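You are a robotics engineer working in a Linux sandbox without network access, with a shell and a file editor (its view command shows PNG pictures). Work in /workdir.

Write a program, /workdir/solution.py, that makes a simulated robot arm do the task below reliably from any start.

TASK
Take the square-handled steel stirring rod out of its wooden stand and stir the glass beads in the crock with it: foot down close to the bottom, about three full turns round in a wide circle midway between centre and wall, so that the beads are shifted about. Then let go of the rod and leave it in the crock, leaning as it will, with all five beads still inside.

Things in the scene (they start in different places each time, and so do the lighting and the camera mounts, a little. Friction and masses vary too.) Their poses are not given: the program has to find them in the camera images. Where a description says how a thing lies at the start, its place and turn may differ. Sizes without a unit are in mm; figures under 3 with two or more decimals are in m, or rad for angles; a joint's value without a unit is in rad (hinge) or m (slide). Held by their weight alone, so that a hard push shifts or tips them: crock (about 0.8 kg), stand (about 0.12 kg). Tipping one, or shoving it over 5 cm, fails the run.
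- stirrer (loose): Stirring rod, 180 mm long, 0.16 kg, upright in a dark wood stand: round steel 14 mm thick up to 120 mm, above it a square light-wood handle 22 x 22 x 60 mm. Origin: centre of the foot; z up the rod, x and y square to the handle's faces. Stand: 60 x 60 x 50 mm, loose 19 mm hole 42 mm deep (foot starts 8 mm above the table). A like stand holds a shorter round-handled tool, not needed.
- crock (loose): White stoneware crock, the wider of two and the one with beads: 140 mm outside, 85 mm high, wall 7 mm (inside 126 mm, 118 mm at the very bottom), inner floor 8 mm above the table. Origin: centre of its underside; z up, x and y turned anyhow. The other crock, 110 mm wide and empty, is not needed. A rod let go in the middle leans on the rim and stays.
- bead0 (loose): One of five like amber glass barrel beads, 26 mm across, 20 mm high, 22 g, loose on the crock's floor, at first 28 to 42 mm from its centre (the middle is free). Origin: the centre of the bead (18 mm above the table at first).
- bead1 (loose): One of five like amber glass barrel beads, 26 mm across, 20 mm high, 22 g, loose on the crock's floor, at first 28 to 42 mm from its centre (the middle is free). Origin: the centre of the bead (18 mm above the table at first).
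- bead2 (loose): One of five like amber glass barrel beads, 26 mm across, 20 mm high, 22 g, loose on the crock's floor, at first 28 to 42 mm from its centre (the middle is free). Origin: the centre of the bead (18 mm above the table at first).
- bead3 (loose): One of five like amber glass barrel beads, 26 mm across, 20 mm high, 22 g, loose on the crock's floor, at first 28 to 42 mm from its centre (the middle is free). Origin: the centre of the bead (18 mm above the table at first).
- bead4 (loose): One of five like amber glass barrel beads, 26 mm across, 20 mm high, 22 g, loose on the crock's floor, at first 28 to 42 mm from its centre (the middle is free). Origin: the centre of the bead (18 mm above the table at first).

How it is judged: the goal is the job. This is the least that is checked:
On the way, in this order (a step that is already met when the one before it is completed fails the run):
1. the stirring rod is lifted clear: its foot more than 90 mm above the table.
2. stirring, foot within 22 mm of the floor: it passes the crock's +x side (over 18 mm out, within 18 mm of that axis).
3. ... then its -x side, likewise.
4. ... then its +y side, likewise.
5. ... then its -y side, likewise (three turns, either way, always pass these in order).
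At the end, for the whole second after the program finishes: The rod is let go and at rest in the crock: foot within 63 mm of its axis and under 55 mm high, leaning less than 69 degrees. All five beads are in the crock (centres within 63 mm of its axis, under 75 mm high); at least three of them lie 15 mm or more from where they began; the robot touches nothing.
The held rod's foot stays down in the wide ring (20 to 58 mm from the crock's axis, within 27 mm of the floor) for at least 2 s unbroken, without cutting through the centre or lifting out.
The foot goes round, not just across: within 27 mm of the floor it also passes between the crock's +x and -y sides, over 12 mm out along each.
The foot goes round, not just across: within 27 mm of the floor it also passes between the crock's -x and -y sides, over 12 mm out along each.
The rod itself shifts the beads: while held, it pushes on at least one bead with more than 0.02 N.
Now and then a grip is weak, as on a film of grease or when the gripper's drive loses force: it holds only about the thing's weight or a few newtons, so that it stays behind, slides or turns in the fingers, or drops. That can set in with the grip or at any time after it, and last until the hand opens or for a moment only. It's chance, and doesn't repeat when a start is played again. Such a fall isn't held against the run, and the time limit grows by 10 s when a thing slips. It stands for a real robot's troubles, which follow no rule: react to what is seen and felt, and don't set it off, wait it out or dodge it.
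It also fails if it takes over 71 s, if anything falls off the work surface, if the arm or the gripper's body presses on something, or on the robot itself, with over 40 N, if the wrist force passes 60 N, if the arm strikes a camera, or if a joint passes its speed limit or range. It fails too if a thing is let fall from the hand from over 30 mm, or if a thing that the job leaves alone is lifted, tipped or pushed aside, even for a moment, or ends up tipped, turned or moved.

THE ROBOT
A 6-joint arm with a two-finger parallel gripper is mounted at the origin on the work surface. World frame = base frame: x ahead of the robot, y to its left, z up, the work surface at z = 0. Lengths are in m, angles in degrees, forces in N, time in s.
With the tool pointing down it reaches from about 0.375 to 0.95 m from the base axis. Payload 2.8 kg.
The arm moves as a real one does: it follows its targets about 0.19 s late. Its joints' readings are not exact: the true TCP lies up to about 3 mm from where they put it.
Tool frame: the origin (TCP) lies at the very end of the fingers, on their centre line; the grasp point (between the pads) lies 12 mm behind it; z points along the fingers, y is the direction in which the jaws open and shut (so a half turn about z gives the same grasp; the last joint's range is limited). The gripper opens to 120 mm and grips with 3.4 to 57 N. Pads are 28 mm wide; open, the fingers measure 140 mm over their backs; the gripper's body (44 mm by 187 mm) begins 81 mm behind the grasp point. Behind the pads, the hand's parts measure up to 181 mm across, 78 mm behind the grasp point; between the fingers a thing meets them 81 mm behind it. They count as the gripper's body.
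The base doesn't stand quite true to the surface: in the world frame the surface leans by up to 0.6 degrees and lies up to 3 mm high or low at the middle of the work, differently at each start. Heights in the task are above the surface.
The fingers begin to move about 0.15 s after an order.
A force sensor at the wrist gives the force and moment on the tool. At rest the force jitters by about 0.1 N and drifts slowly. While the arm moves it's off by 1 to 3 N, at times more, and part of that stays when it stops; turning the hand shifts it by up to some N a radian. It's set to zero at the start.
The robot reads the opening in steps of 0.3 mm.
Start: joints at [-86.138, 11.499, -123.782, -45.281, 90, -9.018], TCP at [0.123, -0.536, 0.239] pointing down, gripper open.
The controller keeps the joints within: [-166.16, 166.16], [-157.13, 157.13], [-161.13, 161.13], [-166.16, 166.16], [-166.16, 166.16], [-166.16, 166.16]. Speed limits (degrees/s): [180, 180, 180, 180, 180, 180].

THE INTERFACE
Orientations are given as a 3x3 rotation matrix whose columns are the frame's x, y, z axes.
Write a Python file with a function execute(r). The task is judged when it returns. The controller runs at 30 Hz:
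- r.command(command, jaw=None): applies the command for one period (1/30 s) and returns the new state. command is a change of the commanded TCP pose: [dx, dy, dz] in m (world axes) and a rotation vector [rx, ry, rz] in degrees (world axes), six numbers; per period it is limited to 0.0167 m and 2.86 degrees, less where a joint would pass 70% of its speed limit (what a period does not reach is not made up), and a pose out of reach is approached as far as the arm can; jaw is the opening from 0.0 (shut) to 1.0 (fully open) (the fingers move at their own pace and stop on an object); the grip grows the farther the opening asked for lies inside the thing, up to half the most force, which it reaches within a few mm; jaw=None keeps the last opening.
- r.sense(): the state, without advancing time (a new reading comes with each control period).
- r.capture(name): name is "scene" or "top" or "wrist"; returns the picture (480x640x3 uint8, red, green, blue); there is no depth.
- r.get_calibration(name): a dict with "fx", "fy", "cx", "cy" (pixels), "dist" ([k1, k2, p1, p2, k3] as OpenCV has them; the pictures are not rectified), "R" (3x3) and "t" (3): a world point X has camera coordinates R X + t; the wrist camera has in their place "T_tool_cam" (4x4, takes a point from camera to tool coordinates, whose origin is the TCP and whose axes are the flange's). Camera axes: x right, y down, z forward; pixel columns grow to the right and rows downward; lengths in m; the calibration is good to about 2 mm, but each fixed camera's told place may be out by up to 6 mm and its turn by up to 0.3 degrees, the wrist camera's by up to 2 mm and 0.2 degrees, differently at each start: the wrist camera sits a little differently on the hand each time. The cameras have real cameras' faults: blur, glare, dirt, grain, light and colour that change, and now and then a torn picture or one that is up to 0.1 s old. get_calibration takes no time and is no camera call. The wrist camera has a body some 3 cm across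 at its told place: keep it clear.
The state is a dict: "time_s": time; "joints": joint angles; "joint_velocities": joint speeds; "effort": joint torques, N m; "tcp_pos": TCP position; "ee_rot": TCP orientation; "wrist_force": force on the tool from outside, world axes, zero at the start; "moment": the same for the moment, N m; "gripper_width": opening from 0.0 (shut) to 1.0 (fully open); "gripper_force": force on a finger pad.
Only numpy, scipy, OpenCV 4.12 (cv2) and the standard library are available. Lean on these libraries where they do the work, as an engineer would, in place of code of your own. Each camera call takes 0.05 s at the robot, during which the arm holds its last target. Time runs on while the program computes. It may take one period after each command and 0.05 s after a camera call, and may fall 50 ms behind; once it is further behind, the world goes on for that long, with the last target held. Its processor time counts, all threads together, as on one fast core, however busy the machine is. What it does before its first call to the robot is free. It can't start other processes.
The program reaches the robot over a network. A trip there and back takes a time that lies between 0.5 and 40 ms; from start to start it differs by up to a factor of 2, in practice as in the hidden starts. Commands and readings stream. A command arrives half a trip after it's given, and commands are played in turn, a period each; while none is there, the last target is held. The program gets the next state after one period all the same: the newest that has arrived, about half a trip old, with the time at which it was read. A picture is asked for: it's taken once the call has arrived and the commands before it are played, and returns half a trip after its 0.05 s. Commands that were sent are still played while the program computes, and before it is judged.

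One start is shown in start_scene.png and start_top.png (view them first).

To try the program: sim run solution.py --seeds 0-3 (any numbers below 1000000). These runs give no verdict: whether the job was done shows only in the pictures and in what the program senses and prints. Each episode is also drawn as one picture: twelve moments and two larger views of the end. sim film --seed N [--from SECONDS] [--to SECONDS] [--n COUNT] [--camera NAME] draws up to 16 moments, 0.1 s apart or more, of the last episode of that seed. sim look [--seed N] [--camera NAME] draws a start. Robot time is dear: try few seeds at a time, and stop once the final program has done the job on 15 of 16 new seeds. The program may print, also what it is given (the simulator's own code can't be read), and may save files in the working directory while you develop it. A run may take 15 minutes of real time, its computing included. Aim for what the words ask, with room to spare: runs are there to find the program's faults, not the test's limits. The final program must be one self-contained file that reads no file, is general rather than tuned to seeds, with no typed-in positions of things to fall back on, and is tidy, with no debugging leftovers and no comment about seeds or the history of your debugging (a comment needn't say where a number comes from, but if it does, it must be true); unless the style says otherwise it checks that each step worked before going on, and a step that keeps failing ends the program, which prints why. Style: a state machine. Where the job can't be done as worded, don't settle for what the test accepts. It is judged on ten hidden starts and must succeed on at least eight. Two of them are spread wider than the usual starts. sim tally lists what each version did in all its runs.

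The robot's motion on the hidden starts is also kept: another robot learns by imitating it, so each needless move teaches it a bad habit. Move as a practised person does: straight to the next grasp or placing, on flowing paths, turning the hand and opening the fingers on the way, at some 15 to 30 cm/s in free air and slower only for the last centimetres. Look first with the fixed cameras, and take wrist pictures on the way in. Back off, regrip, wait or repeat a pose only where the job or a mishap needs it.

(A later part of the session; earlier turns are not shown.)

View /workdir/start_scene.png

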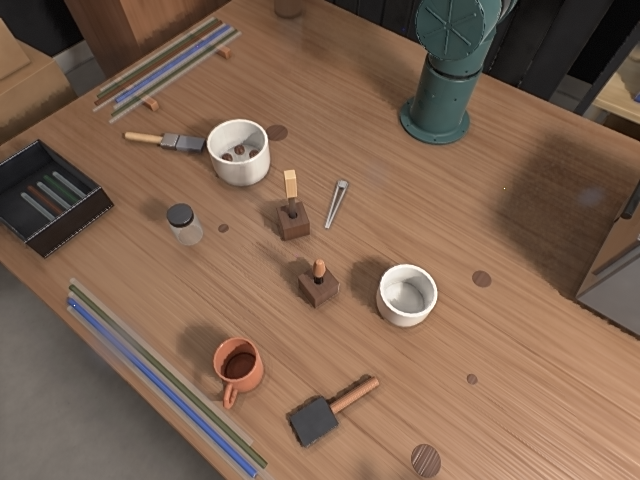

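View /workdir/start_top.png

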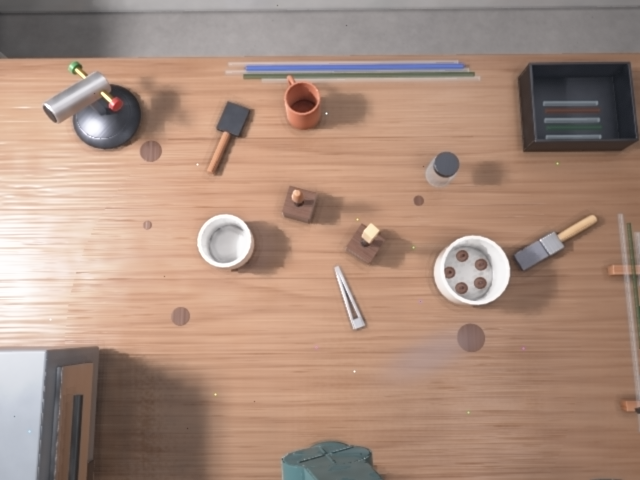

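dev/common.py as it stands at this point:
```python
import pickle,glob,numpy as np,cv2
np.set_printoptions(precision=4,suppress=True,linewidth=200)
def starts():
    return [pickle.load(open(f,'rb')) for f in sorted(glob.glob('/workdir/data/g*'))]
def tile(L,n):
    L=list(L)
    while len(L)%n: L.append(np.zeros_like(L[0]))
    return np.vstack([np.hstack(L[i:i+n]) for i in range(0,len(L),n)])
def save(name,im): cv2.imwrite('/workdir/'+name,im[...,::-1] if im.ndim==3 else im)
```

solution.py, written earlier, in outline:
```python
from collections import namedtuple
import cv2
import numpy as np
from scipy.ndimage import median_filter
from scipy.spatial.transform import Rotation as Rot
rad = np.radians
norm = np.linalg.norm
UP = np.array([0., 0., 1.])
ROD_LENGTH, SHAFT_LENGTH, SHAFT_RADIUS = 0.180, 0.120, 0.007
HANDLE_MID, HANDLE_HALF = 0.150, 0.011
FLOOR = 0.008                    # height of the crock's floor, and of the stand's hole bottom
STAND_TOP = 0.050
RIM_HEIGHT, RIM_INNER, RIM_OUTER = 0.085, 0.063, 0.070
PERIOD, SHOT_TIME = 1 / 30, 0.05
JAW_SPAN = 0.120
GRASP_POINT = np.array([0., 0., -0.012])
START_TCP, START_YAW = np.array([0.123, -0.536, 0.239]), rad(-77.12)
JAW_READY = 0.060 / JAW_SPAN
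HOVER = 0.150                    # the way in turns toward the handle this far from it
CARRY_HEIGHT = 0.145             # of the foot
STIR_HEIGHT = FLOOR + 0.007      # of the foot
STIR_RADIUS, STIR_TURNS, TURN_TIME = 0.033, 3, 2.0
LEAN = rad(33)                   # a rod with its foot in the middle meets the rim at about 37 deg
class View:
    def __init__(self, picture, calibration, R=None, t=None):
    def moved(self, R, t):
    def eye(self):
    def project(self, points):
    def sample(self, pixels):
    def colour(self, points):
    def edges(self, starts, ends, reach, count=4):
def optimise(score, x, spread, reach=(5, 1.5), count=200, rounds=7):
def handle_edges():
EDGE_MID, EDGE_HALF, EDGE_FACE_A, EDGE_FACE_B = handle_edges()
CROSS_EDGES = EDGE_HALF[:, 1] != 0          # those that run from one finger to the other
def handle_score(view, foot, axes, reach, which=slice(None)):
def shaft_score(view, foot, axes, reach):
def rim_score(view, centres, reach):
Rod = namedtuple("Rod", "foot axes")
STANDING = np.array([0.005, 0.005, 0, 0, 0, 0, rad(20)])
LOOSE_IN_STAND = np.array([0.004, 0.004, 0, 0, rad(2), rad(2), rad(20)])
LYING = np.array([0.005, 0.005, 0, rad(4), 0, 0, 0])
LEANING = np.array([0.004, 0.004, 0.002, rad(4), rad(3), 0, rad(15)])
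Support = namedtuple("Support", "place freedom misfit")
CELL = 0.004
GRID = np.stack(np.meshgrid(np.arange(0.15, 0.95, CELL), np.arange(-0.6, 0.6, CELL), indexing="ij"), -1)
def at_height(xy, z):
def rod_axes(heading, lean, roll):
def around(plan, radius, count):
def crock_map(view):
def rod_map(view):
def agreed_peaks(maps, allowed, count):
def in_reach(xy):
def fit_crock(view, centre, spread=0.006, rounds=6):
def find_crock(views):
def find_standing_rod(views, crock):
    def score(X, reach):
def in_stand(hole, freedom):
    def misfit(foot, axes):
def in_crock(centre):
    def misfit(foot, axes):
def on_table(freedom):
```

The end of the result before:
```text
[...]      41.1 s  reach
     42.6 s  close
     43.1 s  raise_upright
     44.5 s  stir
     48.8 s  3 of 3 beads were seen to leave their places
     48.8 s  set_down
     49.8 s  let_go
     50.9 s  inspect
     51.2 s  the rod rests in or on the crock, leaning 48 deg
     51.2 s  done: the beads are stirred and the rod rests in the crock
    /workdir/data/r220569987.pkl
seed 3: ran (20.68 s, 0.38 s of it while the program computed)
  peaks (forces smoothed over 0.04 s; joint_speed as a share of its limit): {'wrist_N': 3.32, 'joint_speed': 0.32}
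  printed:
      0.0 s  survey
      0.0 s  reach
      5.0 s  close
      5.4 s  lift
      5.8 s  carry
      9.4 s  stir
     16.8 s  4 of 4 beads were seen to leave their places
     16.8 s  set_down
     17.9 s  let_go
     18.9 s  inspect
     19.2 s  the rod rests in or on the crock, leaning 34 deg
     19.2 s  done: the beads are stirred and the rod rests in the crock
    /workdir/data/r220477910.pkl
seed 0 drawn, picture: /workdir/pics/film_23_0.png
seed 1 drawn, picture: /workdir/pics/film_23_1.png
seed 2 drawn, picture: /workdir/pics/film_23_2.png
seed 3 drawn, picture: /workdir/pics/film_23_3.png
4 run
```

```bash
cd /workdir/dev; cat > sheet.py <<'E'
from common import *
import sys
d=pickle.load(open(f'../data/r{sys.argv[1]}.pkl','rb'));out=sys.argv[2]
L=[]
for i,p in enumerate(d['pics']):
    if i<2: continue
    im=cv2.resize(p[1],(320,240),interpolation=cv2.INTER_AREA);cv2.putText(im,'%d %.2f'%(i,p[3]['time_s']),(5,20),0,.6,(0,255,0),2);L.append(im)
save(out,tile(L,6))
E
python3 sheet.py 220569987 m1.png; python3 sheet.py 220479827 m2.png; ls -la ../solution.py; sim tally
```

View /workdir/m1.png

View /workdir/m2.png

View /workdir/pics/film_23_2.png

```text
-rw-r--r-- 1 agent agent 49361 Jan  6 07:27 ../solution.py
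version 1, dev/grab.py: 16 runs, on seeds 0-15; peak wrist force 1 N, highest fall 0 mm, largest shift of a thing to be left alone 0 mm
version 2, dev/proto.py: 3 runs, on seeds 0-2; peak wrist force 4 N, highest fall 0 mm, largest shift of a thing to be left alone 9 mm
version 3, dev/t.py: 4 runs, on seeds 0-3; peak wrist force 4 N, highest fall 6 mm, largest shift of a thing to be left alone 5 mm
The program as it stands hasn't run.
```

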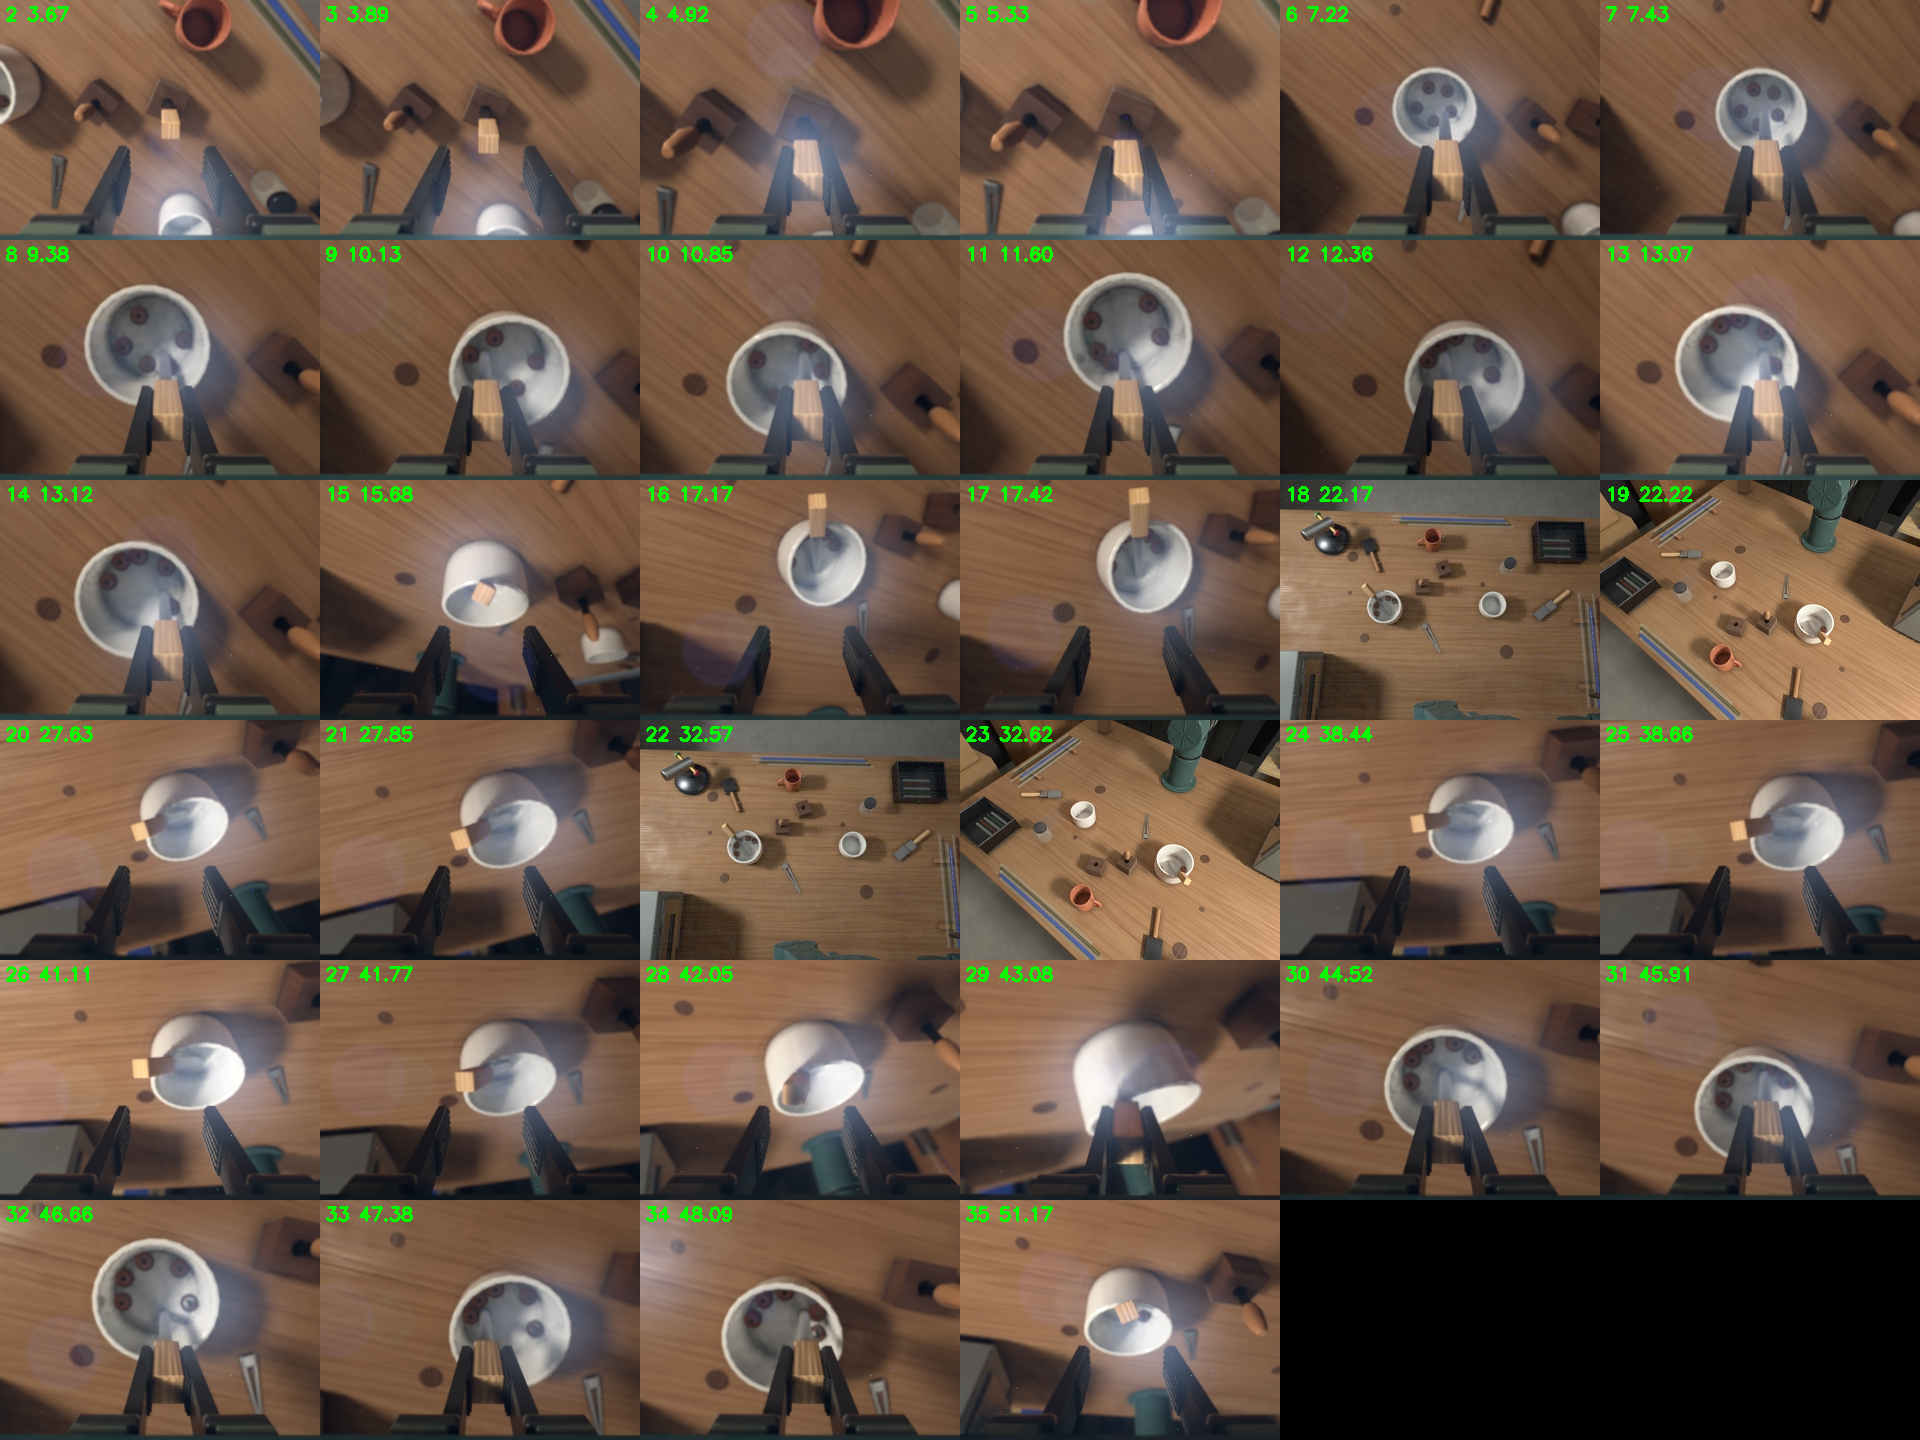

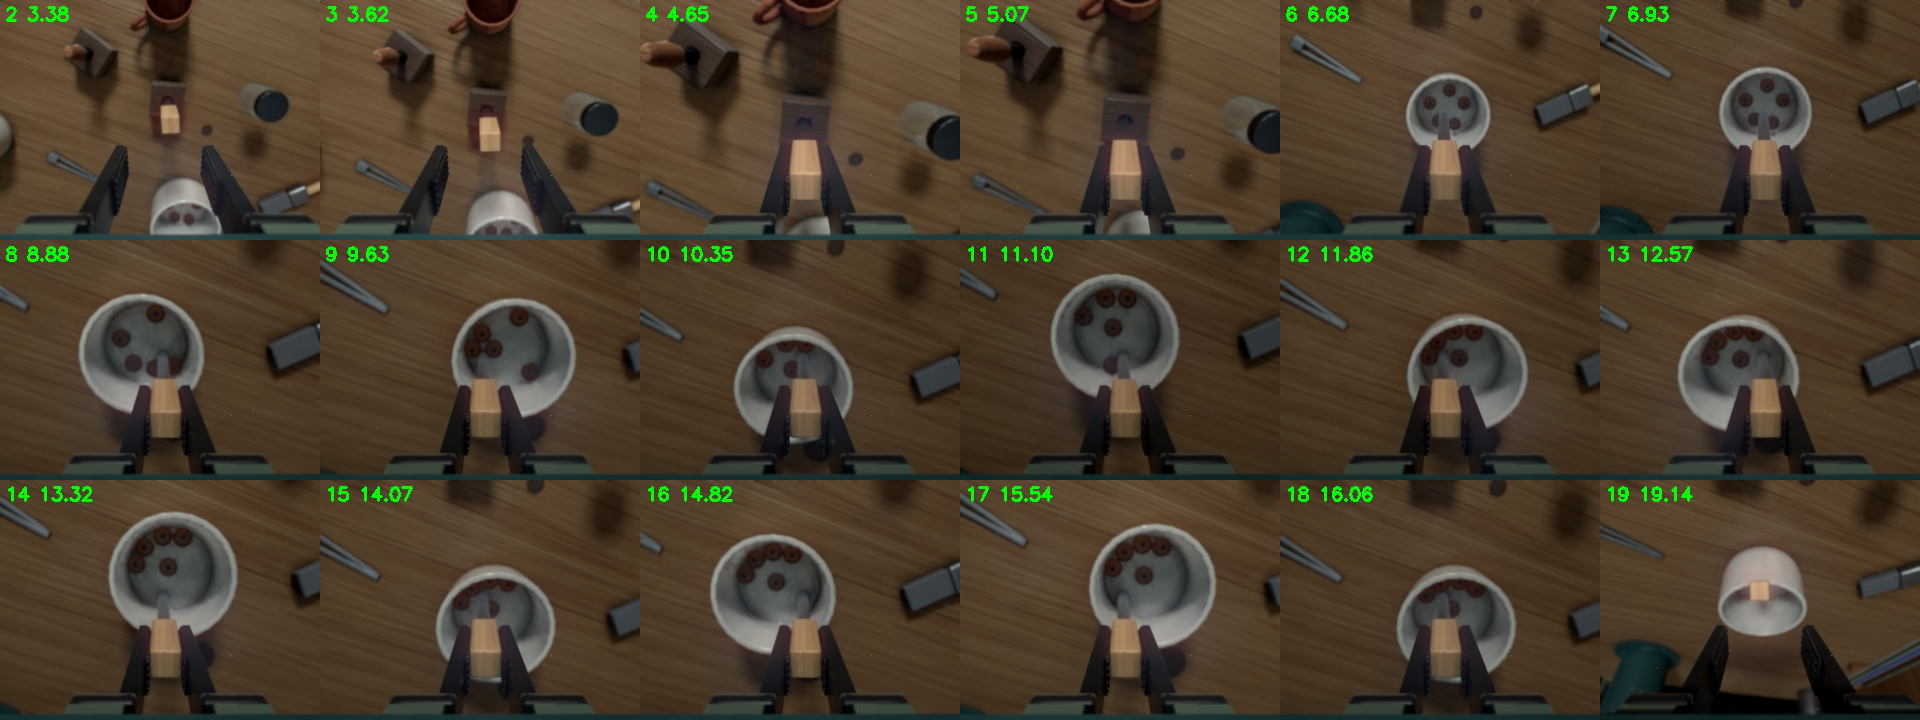

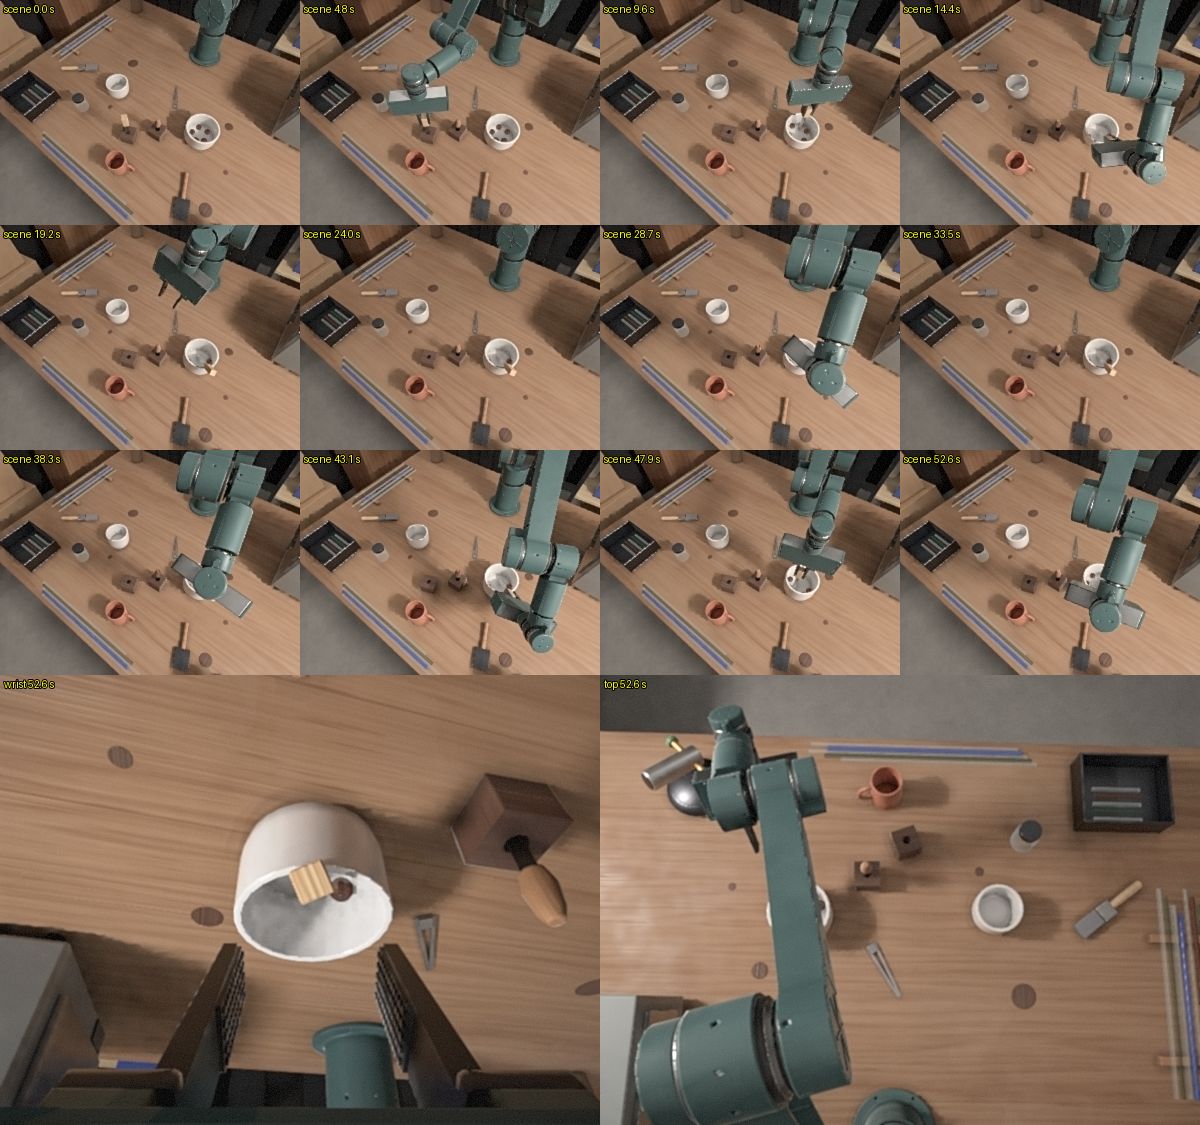

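```bash
cd /workdir/dev; cat > an5.py <<'E'
from common import *
import sys,time;sys.path.insert(0,'..')
from solution import *
def wview(d,i):
    n,im,a,b,k=d['pics'][i];c=d['cal']['wrist'];T=np.linalg.inv(c['T_tool_cam'])
    v=View(im,c,T[:3,:3],T[:3,3]);R=a['ee_rot'];return v,v.moved(R.T,-R.T@a['tcp_pos']),Pose(a['tcp_pos'],R)
def draw(v,rod,im,k=1,o=(0,0),col=(0,0,255)):
    p,R=rod
    segs=[(p+R@(m-h),p+R@(m+h)) for m,h in zip(EDGE_MID,EDGE_HALF)]
    a=np.linspace(0,6.29,13);C=[p+R@np.array([.007*np.cos(t),.007*np.sin(t),0]) for t in a]
    segs+=list(zip(C[:-1],C[1:]))+[(p,p+R[:,2]*.12)]
    for s in segs:
        u=(v.project(np.array(s))+.5-o)*k-.5
        cv2.line(im,tuple((u[0]*16).astype(int)),tuple((u[1]*16).astype(int)),col,1,cv2.LINE_AA,4)
def load(f): return pickle.load(open(f'../data/r{f}.pkl','rb'))
if __name__=='__main__':
  L=[];M=[]
  for f in ['220471955','220479827','220569987','220477910']:
    d=load(f)
    for idx in ([3],[4],[6],[7],[8,9,10,11]):
        im=np.mean([d['pics'][i][1] for i in idx],0)[200:420,280:380];im=(im*250/np.percentile(im,99.5)).clip(0,255).astype(np.uint8)
        im=cv2.resize(im,None,fx=3,fy=3,interpolation=cv2.INTER_CUBIC)
        if idx[0]>3:
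            f_,a_=held([.15,0,0]);draw(wview(d,4)[0],(f_[0],a_[0]),im,3,(280,200))
        L.append(im)
    for i in (2,3):
        v,w,pose=wview(d,i);P=d['pics'][4][2]
        g=Rod(at_height(P['tcp_pos'][:2],FLOOR),rod_axes(0,0,np.arctan2(P['ee_rot'][1,0],P['ee_rot'][0,0])))
        r,m=fit_rod(lambda *q:rod_score(w,*q),g,in_stand(g.foot[:2],STANDING))
        print(f,i,((r.foot-g.foot)@P['ee_rot']*1000).round(1),round(m,2),np.degrees(turn_between(g.axes,r.axes)).round(1),P['ee_rot'][:,2])
  save('m1.png',np.hstack([np.vstack([np.hstack(L[0:5]),np.hstack(L[5:10])])]));save('m2.png',np.vstack([np.hstack(L[10:15]),np.hstack(L[15:20])]))
E
OMP_NUM_THREADS=1 python3 an5.py
```

View /workdir/m1.png

View /workdir/m2.png

```text
220471955 2 [-0.8  0.6 -0. ] 0.48 [0. 0. 0.] [ 0.0016  0.     -1.    ]
220471955 3 [0.8 0.6 0. ] 0.5 [ 0.   0.  -0.3] [ 0.0016  0.     -1.    ]
220479827 2 [-0.2 -0.1 -0. ] 0.64 [0.  0.  1.2] [ 0.0017 -0.0005 -1.    ]
220479827 3 [-0.1 -0.2 -0. ] 0.61 [ 0.   0.  -1.4] [ 0.0017 -0.0005 -1.    ]
220569987 2 [-0.1  0.  -0. ] 0.55 [0.  0.  0.2] [ 0.0015  0.     -1.    ]
220569987 3 [-0.1 -0.1 -0. ] 0.53 [0.  0.  0.6] [ 0.0015  0.     -1.    ]
220477910 2 [0.1 0.9 0. ] 0.55 [0.  0.  1.6] [ 0.0014  0.0002 -1.    ]
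220477910 3 [-0.4  1.  -0. ] 0.6 [ 0.   0.  -1.3] [ 0.0014  0.0002 -1.    ]
```

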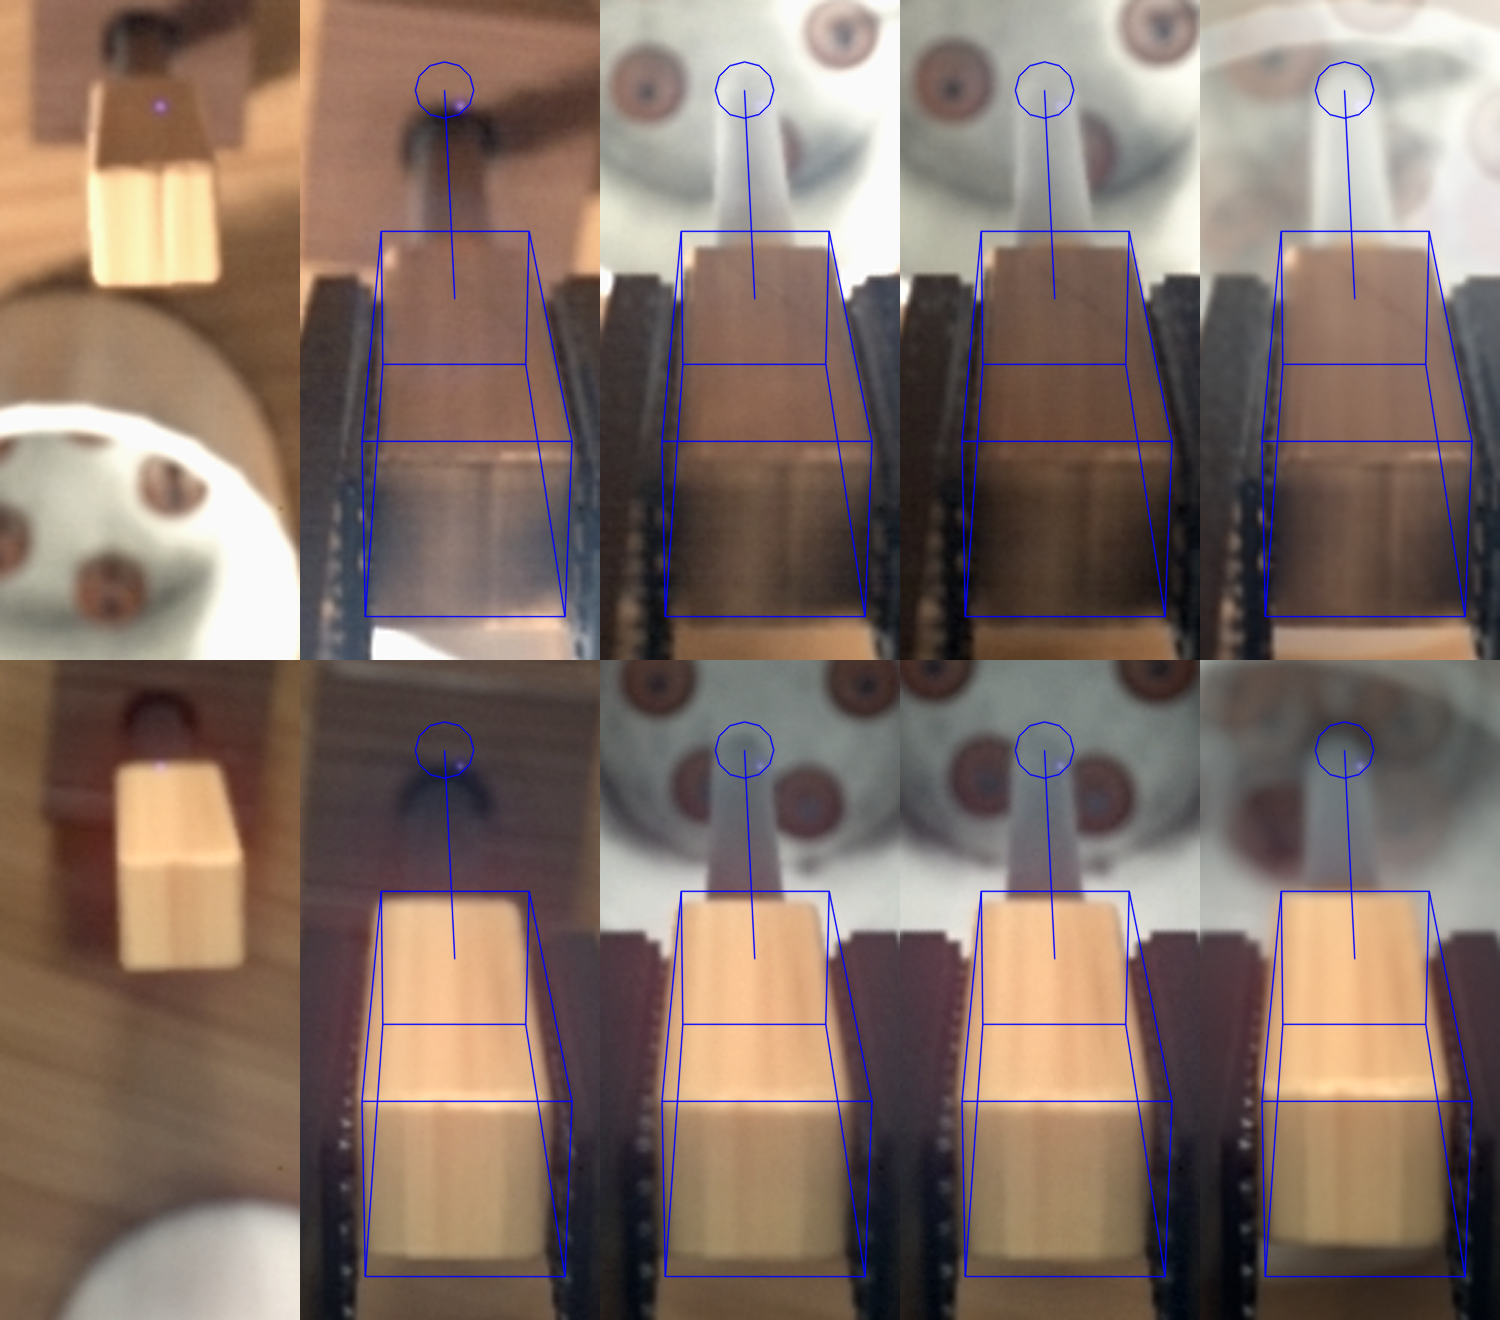

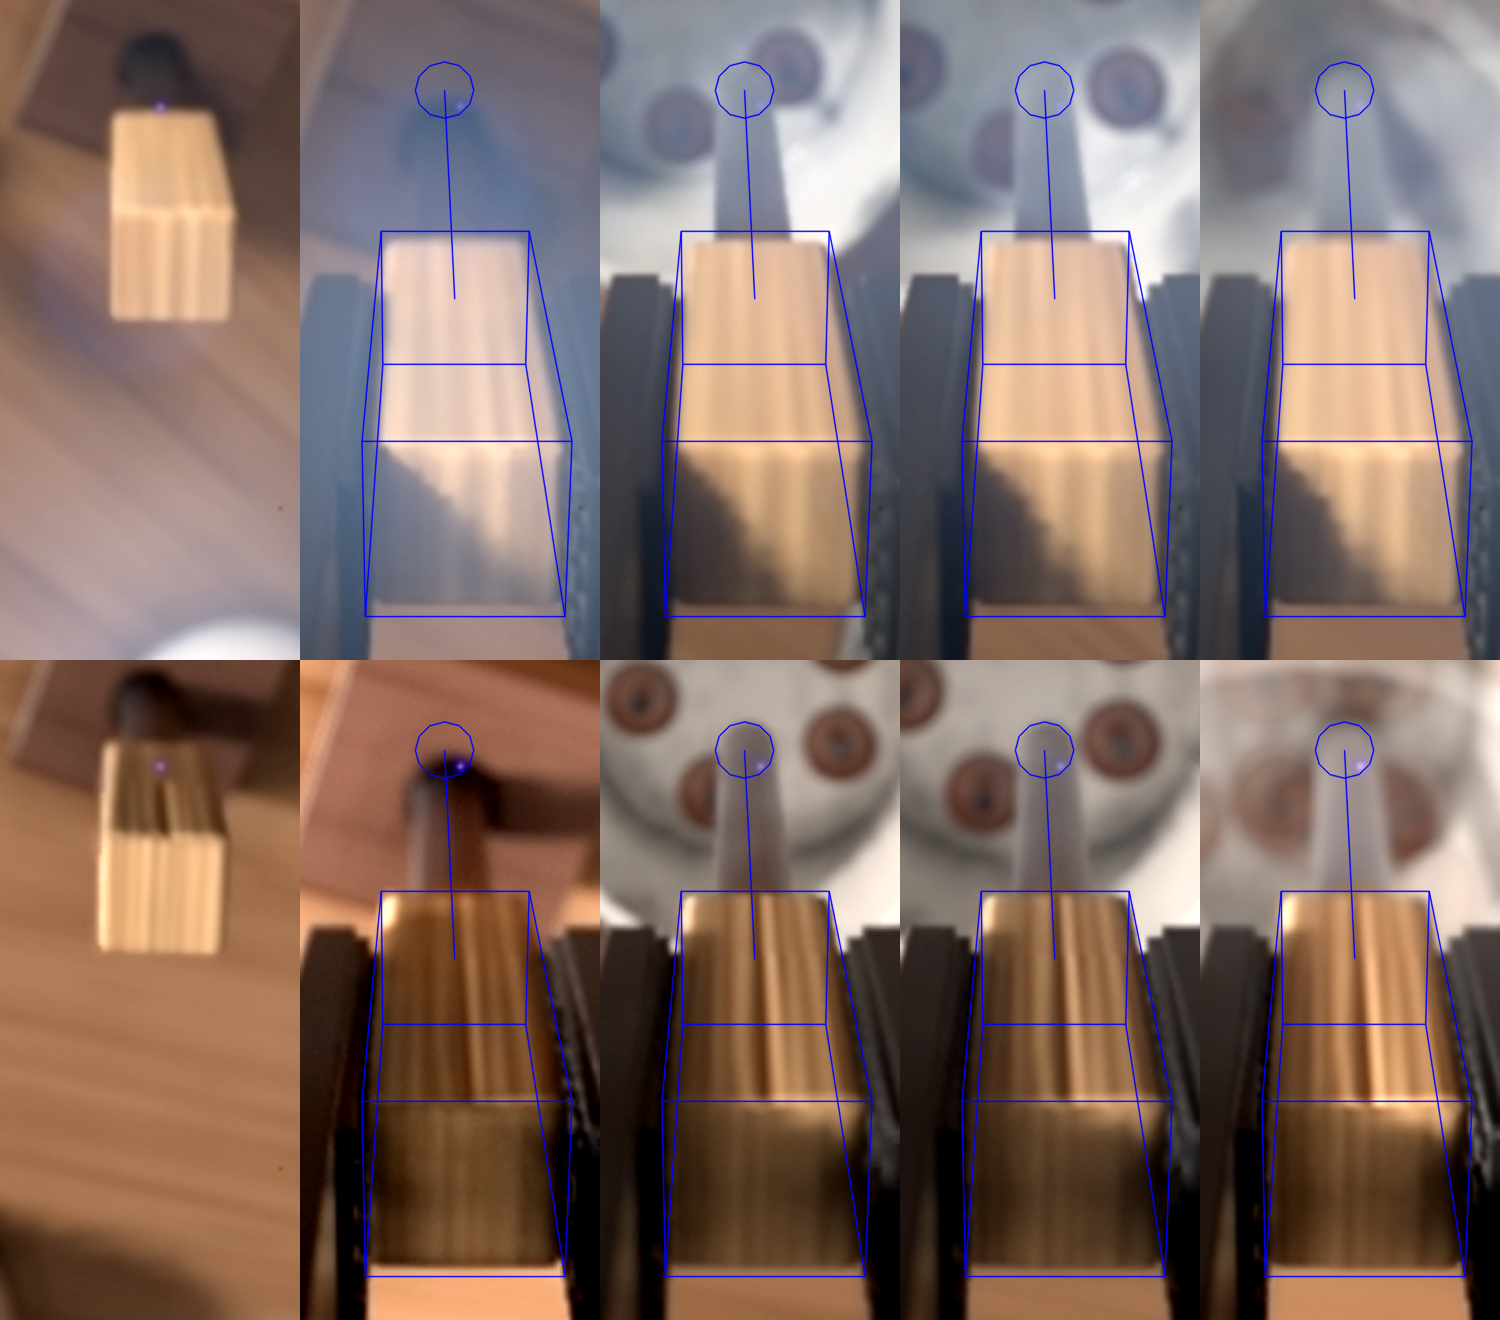

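```bash
cd /workdir/dev; cat > an6.py <<'E'
from an5 import *
for f in sys.argv[1:]:
    d=load(f);print(f)
    T=np.array([l[2]['time_s'] for l in d['log']]);P=np.array([l[2]['tcp_pos'] for l in d['log']]);M=np.array([l[2]['moment'] for l in d['log']]);F=np.array([l[2]['wrist_force'] for l in d['log']])
    c0=None
    for i in range(6,min(19,len(d['pics'])-1)):
        v,w,pose=wview(d,i)
        c,m=fit_crock(w,pose.p[:2] if c0 is None else c0,.01,9)
        if c0 is None or i==7: c0=c
        print('  ',i,round(d['pics'][i][2]['time_s'],2),((c-c0)@pose.R[:2,:2]*1000).round(1),round(m,2))
    t0=d['pics'][8][2]['time_s']-.8;k=np.where((T>t0)&(T<t0+8.6))[0]
    rel=(P[k,:2]-c0)@pose.R[:2,:2];lat=np.hypot(M[k,0],M[k,1])/.29
    print('r',np.percentile(norm(rel,axis=1)[30:170],[0,50,100]),'z',P[k,2].min(),P[k,2].max())
    print(' '.join('%d:%.1f/%.0f'%(np.degrees(np.arctan2(r[1],r[0])),l,F[j,2]) for r,l,j in zip(rel,lat,k) if l>1.2))
E
OMP_NUM_THREADS=1 python3 an6.py 220471955 220479827 220569987 220477910; python3 sheet.py 220471955 m1.png; python3 sheet.py 220477910 m2.png; python3 -c "
import cv2,numpy as np;cv2.imwrite('../m1.png',np.vstack([cv2.imread('../m1.png'),cv2.imread('../m2.png')]))"
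```

View /workdir/m1.png

```text
220471955
   6 7.04 [0. 0.] 0.35
   7 7.26 [0. 0.] 0.43
   8 9.21 [-0.8  0.7] 0.36
   9 9.96 [-3.7  1.4] 0.41
   10 10.68 [0.2 0.6] 0.44
   11 11.43 [-0.  -3.8] 0.4
   12 12.18 [ 0.1 -3.4] 0.41
   13 12.9 [-0.4 -3.6] 0.39
   14 13.65 [-0.1 -4.2] 0.39
   15 14.4 [ 0.1 -3.4] 0.4
r [0.0299 0.032  0.0347] z 0.13103635921302426 0.1653503980778473
39:1.8/-2 44:2.6/-0 50:2.9/-1 57:2.5/1 63:1.6/0 90:1.3/-1 115:1.7/-1 119:1.3/-0 145:2.9/-1 151:2.5/-1 157:3.8/-0 164:3.5/1 -101:3.4/-1 -97:4.2/-1 -93:3.0/-2 -87:1.8/-1 -80:1.3/-1 -36:3.2/0 -29:3.1/-1 -23:3.9/-0 -16:3.0/-0 46:1.6/-1 52:1.4/-1 149:2.8/-2 155:2.6/-0 160:2.7/-1 -161:1.3/-0 -92:1.3/-0 -26:1.9/0 -20:3.1/-1 -14:3.3/-1 -23:2.0/-1 -17:2.8/-2 -10:2.7/-1 -5:1.2/-1 -5:1.3/-1 -5:1.5/-2 -4:1.6/-1 -4:1.7/-0 -4:1.8/-1 -4:1.9/-1 -4:2.0/-1 -4:2.1/-0 -4:2.2/-2 -4:2.2/-0 -4:2.3/-1 -4:2.3/-1 -4:2.3/-1 -4:2.2/-1 -4:1.4/1 -4:1.4/1 -4:1.5/1 -3:1.5/1 -3:1.5/1 -3:1.5/1 -3:1.5/1 -3:1.5/1 -2:1.5/0 -2:1.5/1 -2:1.5/0 -2:1.5/0 -2:1.5/1 -2:1.5/1 -2:1.5/1 -2:1.5/1 -2:1.5/1 -2:1.5/-0 -2:1.5/1 -2:1.5/1
220479827
   6 6.63 [0. 0.] 0.48
   7 6.88 [0. 0.] 0.49
   8 8.83 [-1.  -0.2] 0.49
   9 9.58 [-0.4  0.5] 0.49
   10 10.3 [ 2.8 -0.5] 0.49
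   11 11.05 [ 2.5 -1.1] 0.49
   12 11.8 [ 3.3 -0.7] 0.48
   13 12.53 [ 2.2 -1. ] 0.45
   14 13.28 [ 3.2 -1.3] 0.46
   15 14.03 [ 3.1 -0.7] 0.48
   16 14.78 [ 1.8 -0.7] 0.5
   17 15.49 [ 3.4 -1. ] 0.48
   18 16.01 [ 6.3 -3.6] 0.49
r [0.0298 0.0322 0.0348] z 0.15130067354735213 0.15557683491251365
12:1.3/-2 83:2.2/4 89:1.4/3 108:2.2/2 114:3.4/2 120:4.0/3 138:1.9/1 166:2.0/-2 -66:2.2/-0 -59:2.6/-1 -52:2.0/-1 -28:2.2/-2 -23:3.4/-2 -17:3.3/-1 -12:1.6/-2 80:1.3/5 92:1.5/4 124:1.3/2 130:1.8/-0 -82:1.4/-2 -76:1.8/-1 -70:1.7/-1 84:1.7/2 90:1.4/5 -67:1.2/-2 85:1.4/12 90:1.6/0 96:1.3/4 -65:2.9/-3 -59:3.2/-2 -52:2.1/-2 1:1.3/-2 55:1.6/0 65:1.3/0
220569987
   6 7.17 [0. 0.] 0.47
   7 7.38 [0. 0.] 0.44
   8 9.33 [-1.4 -0.2] 0.45
   9 10.08 [-3.2 -1.1] 0.4
   10 10.8 [1.3 2.9] 0.43
   11 11.55 [1.9 2.4] 0.44
   12 12.3 [ 3.2 -1.1] 0.42
   13 13.03 [ 3.  -1.5] 0.44
   14 13.07 [ 2.8 -1.5] 0.45
   15 15.62 [-5.6  5.6] 0.4
   16 17.12 [-3.1  8.2] 0.35
   17 17.37 [-3.4  9.1] 0.35
   18 22.12 [-10.6   1.6] 0.0
r [0.0258 0.032  0.074 ] z 0.13275121625167682 0.27560646505413733
-70:2.4/0 -63:1.3/-0 -35:1.7/-1 -29:2.2/-1 -23:1.9/-1 11:2.1/-2 16:4.1/-1 20:3.7/-0 36:1.8/-1 84:2.1/-2 90:2.5/-0 139:2.7/-0 145:3.9/1 151:3.7/1 158:2.6/-0 -111:2.7/-0 -106:3.4/-2 -99:3.3/-3 -92:4.0/-1 -86:2.4/-1 14:2.3/-1 18:2.4/-0 35:3.0/-2 98:2.2/-1 104:1.2/-0 136:1.8/0 141:3.4/0 148:3.7/-1 155:3.0/-1 161:2.3/-1 167:1.7/-2 173:1.4/-3 -89:1.5/1 -83:3.3/1 -77:1.7/0 -39:1.3/-1 -9:3.1/-1 -5:3.4/-2 -2:2.5/-1 0:2.1/-1 0:2.3/-2 -1:3.1/0 0:3.8/-1 2:3.3/-2 2:2.0/-2 -80:1.2/-3 -86:1.4/-0 -90:1.5/0 -94:1.6/0 -98:1.7/-1 -101:1.9/-1 -103:2.0/-0 -105:2.0/-1 -107:2.1/-1 -108:2.2/1 -110:2.3/0 -111:2.4/-2 -112:2.5/-1 -112:2.6/-3 -113:2.6/-2 -114:2.7/-1 -114:2.7/-2 -114:2.7/-1 -114:2.7/-2 -115:1.8/-0 -115:1.9/-1 -115:1.9/-0 -116:1.8/1 -116:1.9/0 -116:1.9/1 -117:1.8/0 -117:1.8/0 -117:1.8/-0 -118:1.9/-0 -118:1.8/-1 -118:1.9/-1 -118:1.9/-1 -118:1.9/-0 -118:1.9/0 -118:1.9/-0 -118:1.9/0 -118:1.8/1 -118:1.9/1 -118:1.9/2 -118:1.9/0 -118:1.8/-1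 -118:1.8/0 -118:1.8/-0 -118:1.8/1 -118:1.9/1 -118:1.8/1 -118:1.8/1 -118:1.8/1 -118:1.8/1 -119:1.8/1 -119:1.8/0 -119:1.8/0 -119:1.9/0 -119:1.8/0 -119:1.9/0 -119:1.9/0 -119:1.9/0 -119:1.9/0 -119:1.9/0 -119:1.9/-0 -119:1.9/0 -119:2.1/-0 -119:2.1/-1 -119:2.1/-2 -119:2.0/-3 -119:2.0/-2 -119:2.2/0 -120:1.6/2 -120:1.6/2 -121:1.9/2 -122:1.9/2 -124:1.9/1 -126:1.8/0 -128:1.7/-1 -131:1.6/0 -134:1.5/1 -138:1.5/-1 -142:1.4/-0 -146:1.4/-1 -150:1.3/0 -154:1.2/-1
220477910
   6 8.58 [0. 0.] 0.5
   7 8.83 [0. 0.] 0.51
   8 10.78 [-0.4  0. ] 0.51
   9 10.83 [-0.4  0.1] 0.51
   10 11.58 [-3.2 -0.2] 0.46
   11 12.31 [2.  0.9] 0.47
   12 13.06 [-4.2 -3.2] 0.5
   13 13.81 [0.4 3. ] 0.49
   14 14.53 [3.2 1.6] 0.51
   15 14.57 [3.1 1.4] 0.5
   16 15.32 [4.  1.3] 0.47
   17 16.07 [3.4 1. ] 0.44
r [0.0298 0.032  0.0347] z 0.1311263566493713 0.15603329332548024
75:1.4/-1 80:1.4/-3 113:1.2/-2 168:2.0/-2 173:3.1/-2 177:2.4/0 -177:1.6/-1 -170:1.3/-3 -18:1.7/-0 -13:3.1/-0 -9:3.1/-1 -4:2.2/-1 110:1.9/-2 115:3.1/-2 121:3.0/-2 128:1.7/-3 -167:2.2/-2 -136:1.9/-2 -130:1.6/-2 -99:1.4/-2 -57:2.2/-2 -50:1.9/-3 -44:1.7/-1 -28:1.5/-1 -22:2.5/-2 -16:3.5/-1 -11:2.8/-1 113:1.3/-1 -75:1.6/-2 -69:2.0/-2 -63:1.8/-2 2:1.4/-3 2:1.4/-2 2:1.6/-2 2:1.7/-2 2:1.9/-2 2:2.0/-2 1:2.1/-1 1:2.2/-2 1:2.3/-1 1:2.4/-1 1:2.5/-2 1:2.6/-2 1:2.6/-3 1:2.6/-2 1:2.7/-2 1:2.5/-2 1:1.5/0 1:1.6/0 1:1.5/0 1:1.6/0 1:1.6/0 1:1.6/0 1:1.5/0 1:1.6/-0 1:1.6/0 1:1.5/1 1:1.5/0 1:1.5/-0 0:1.5/0 0:1.7/-1 0:1.6/-0 0:1.6/-0 0:1.6/0
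```

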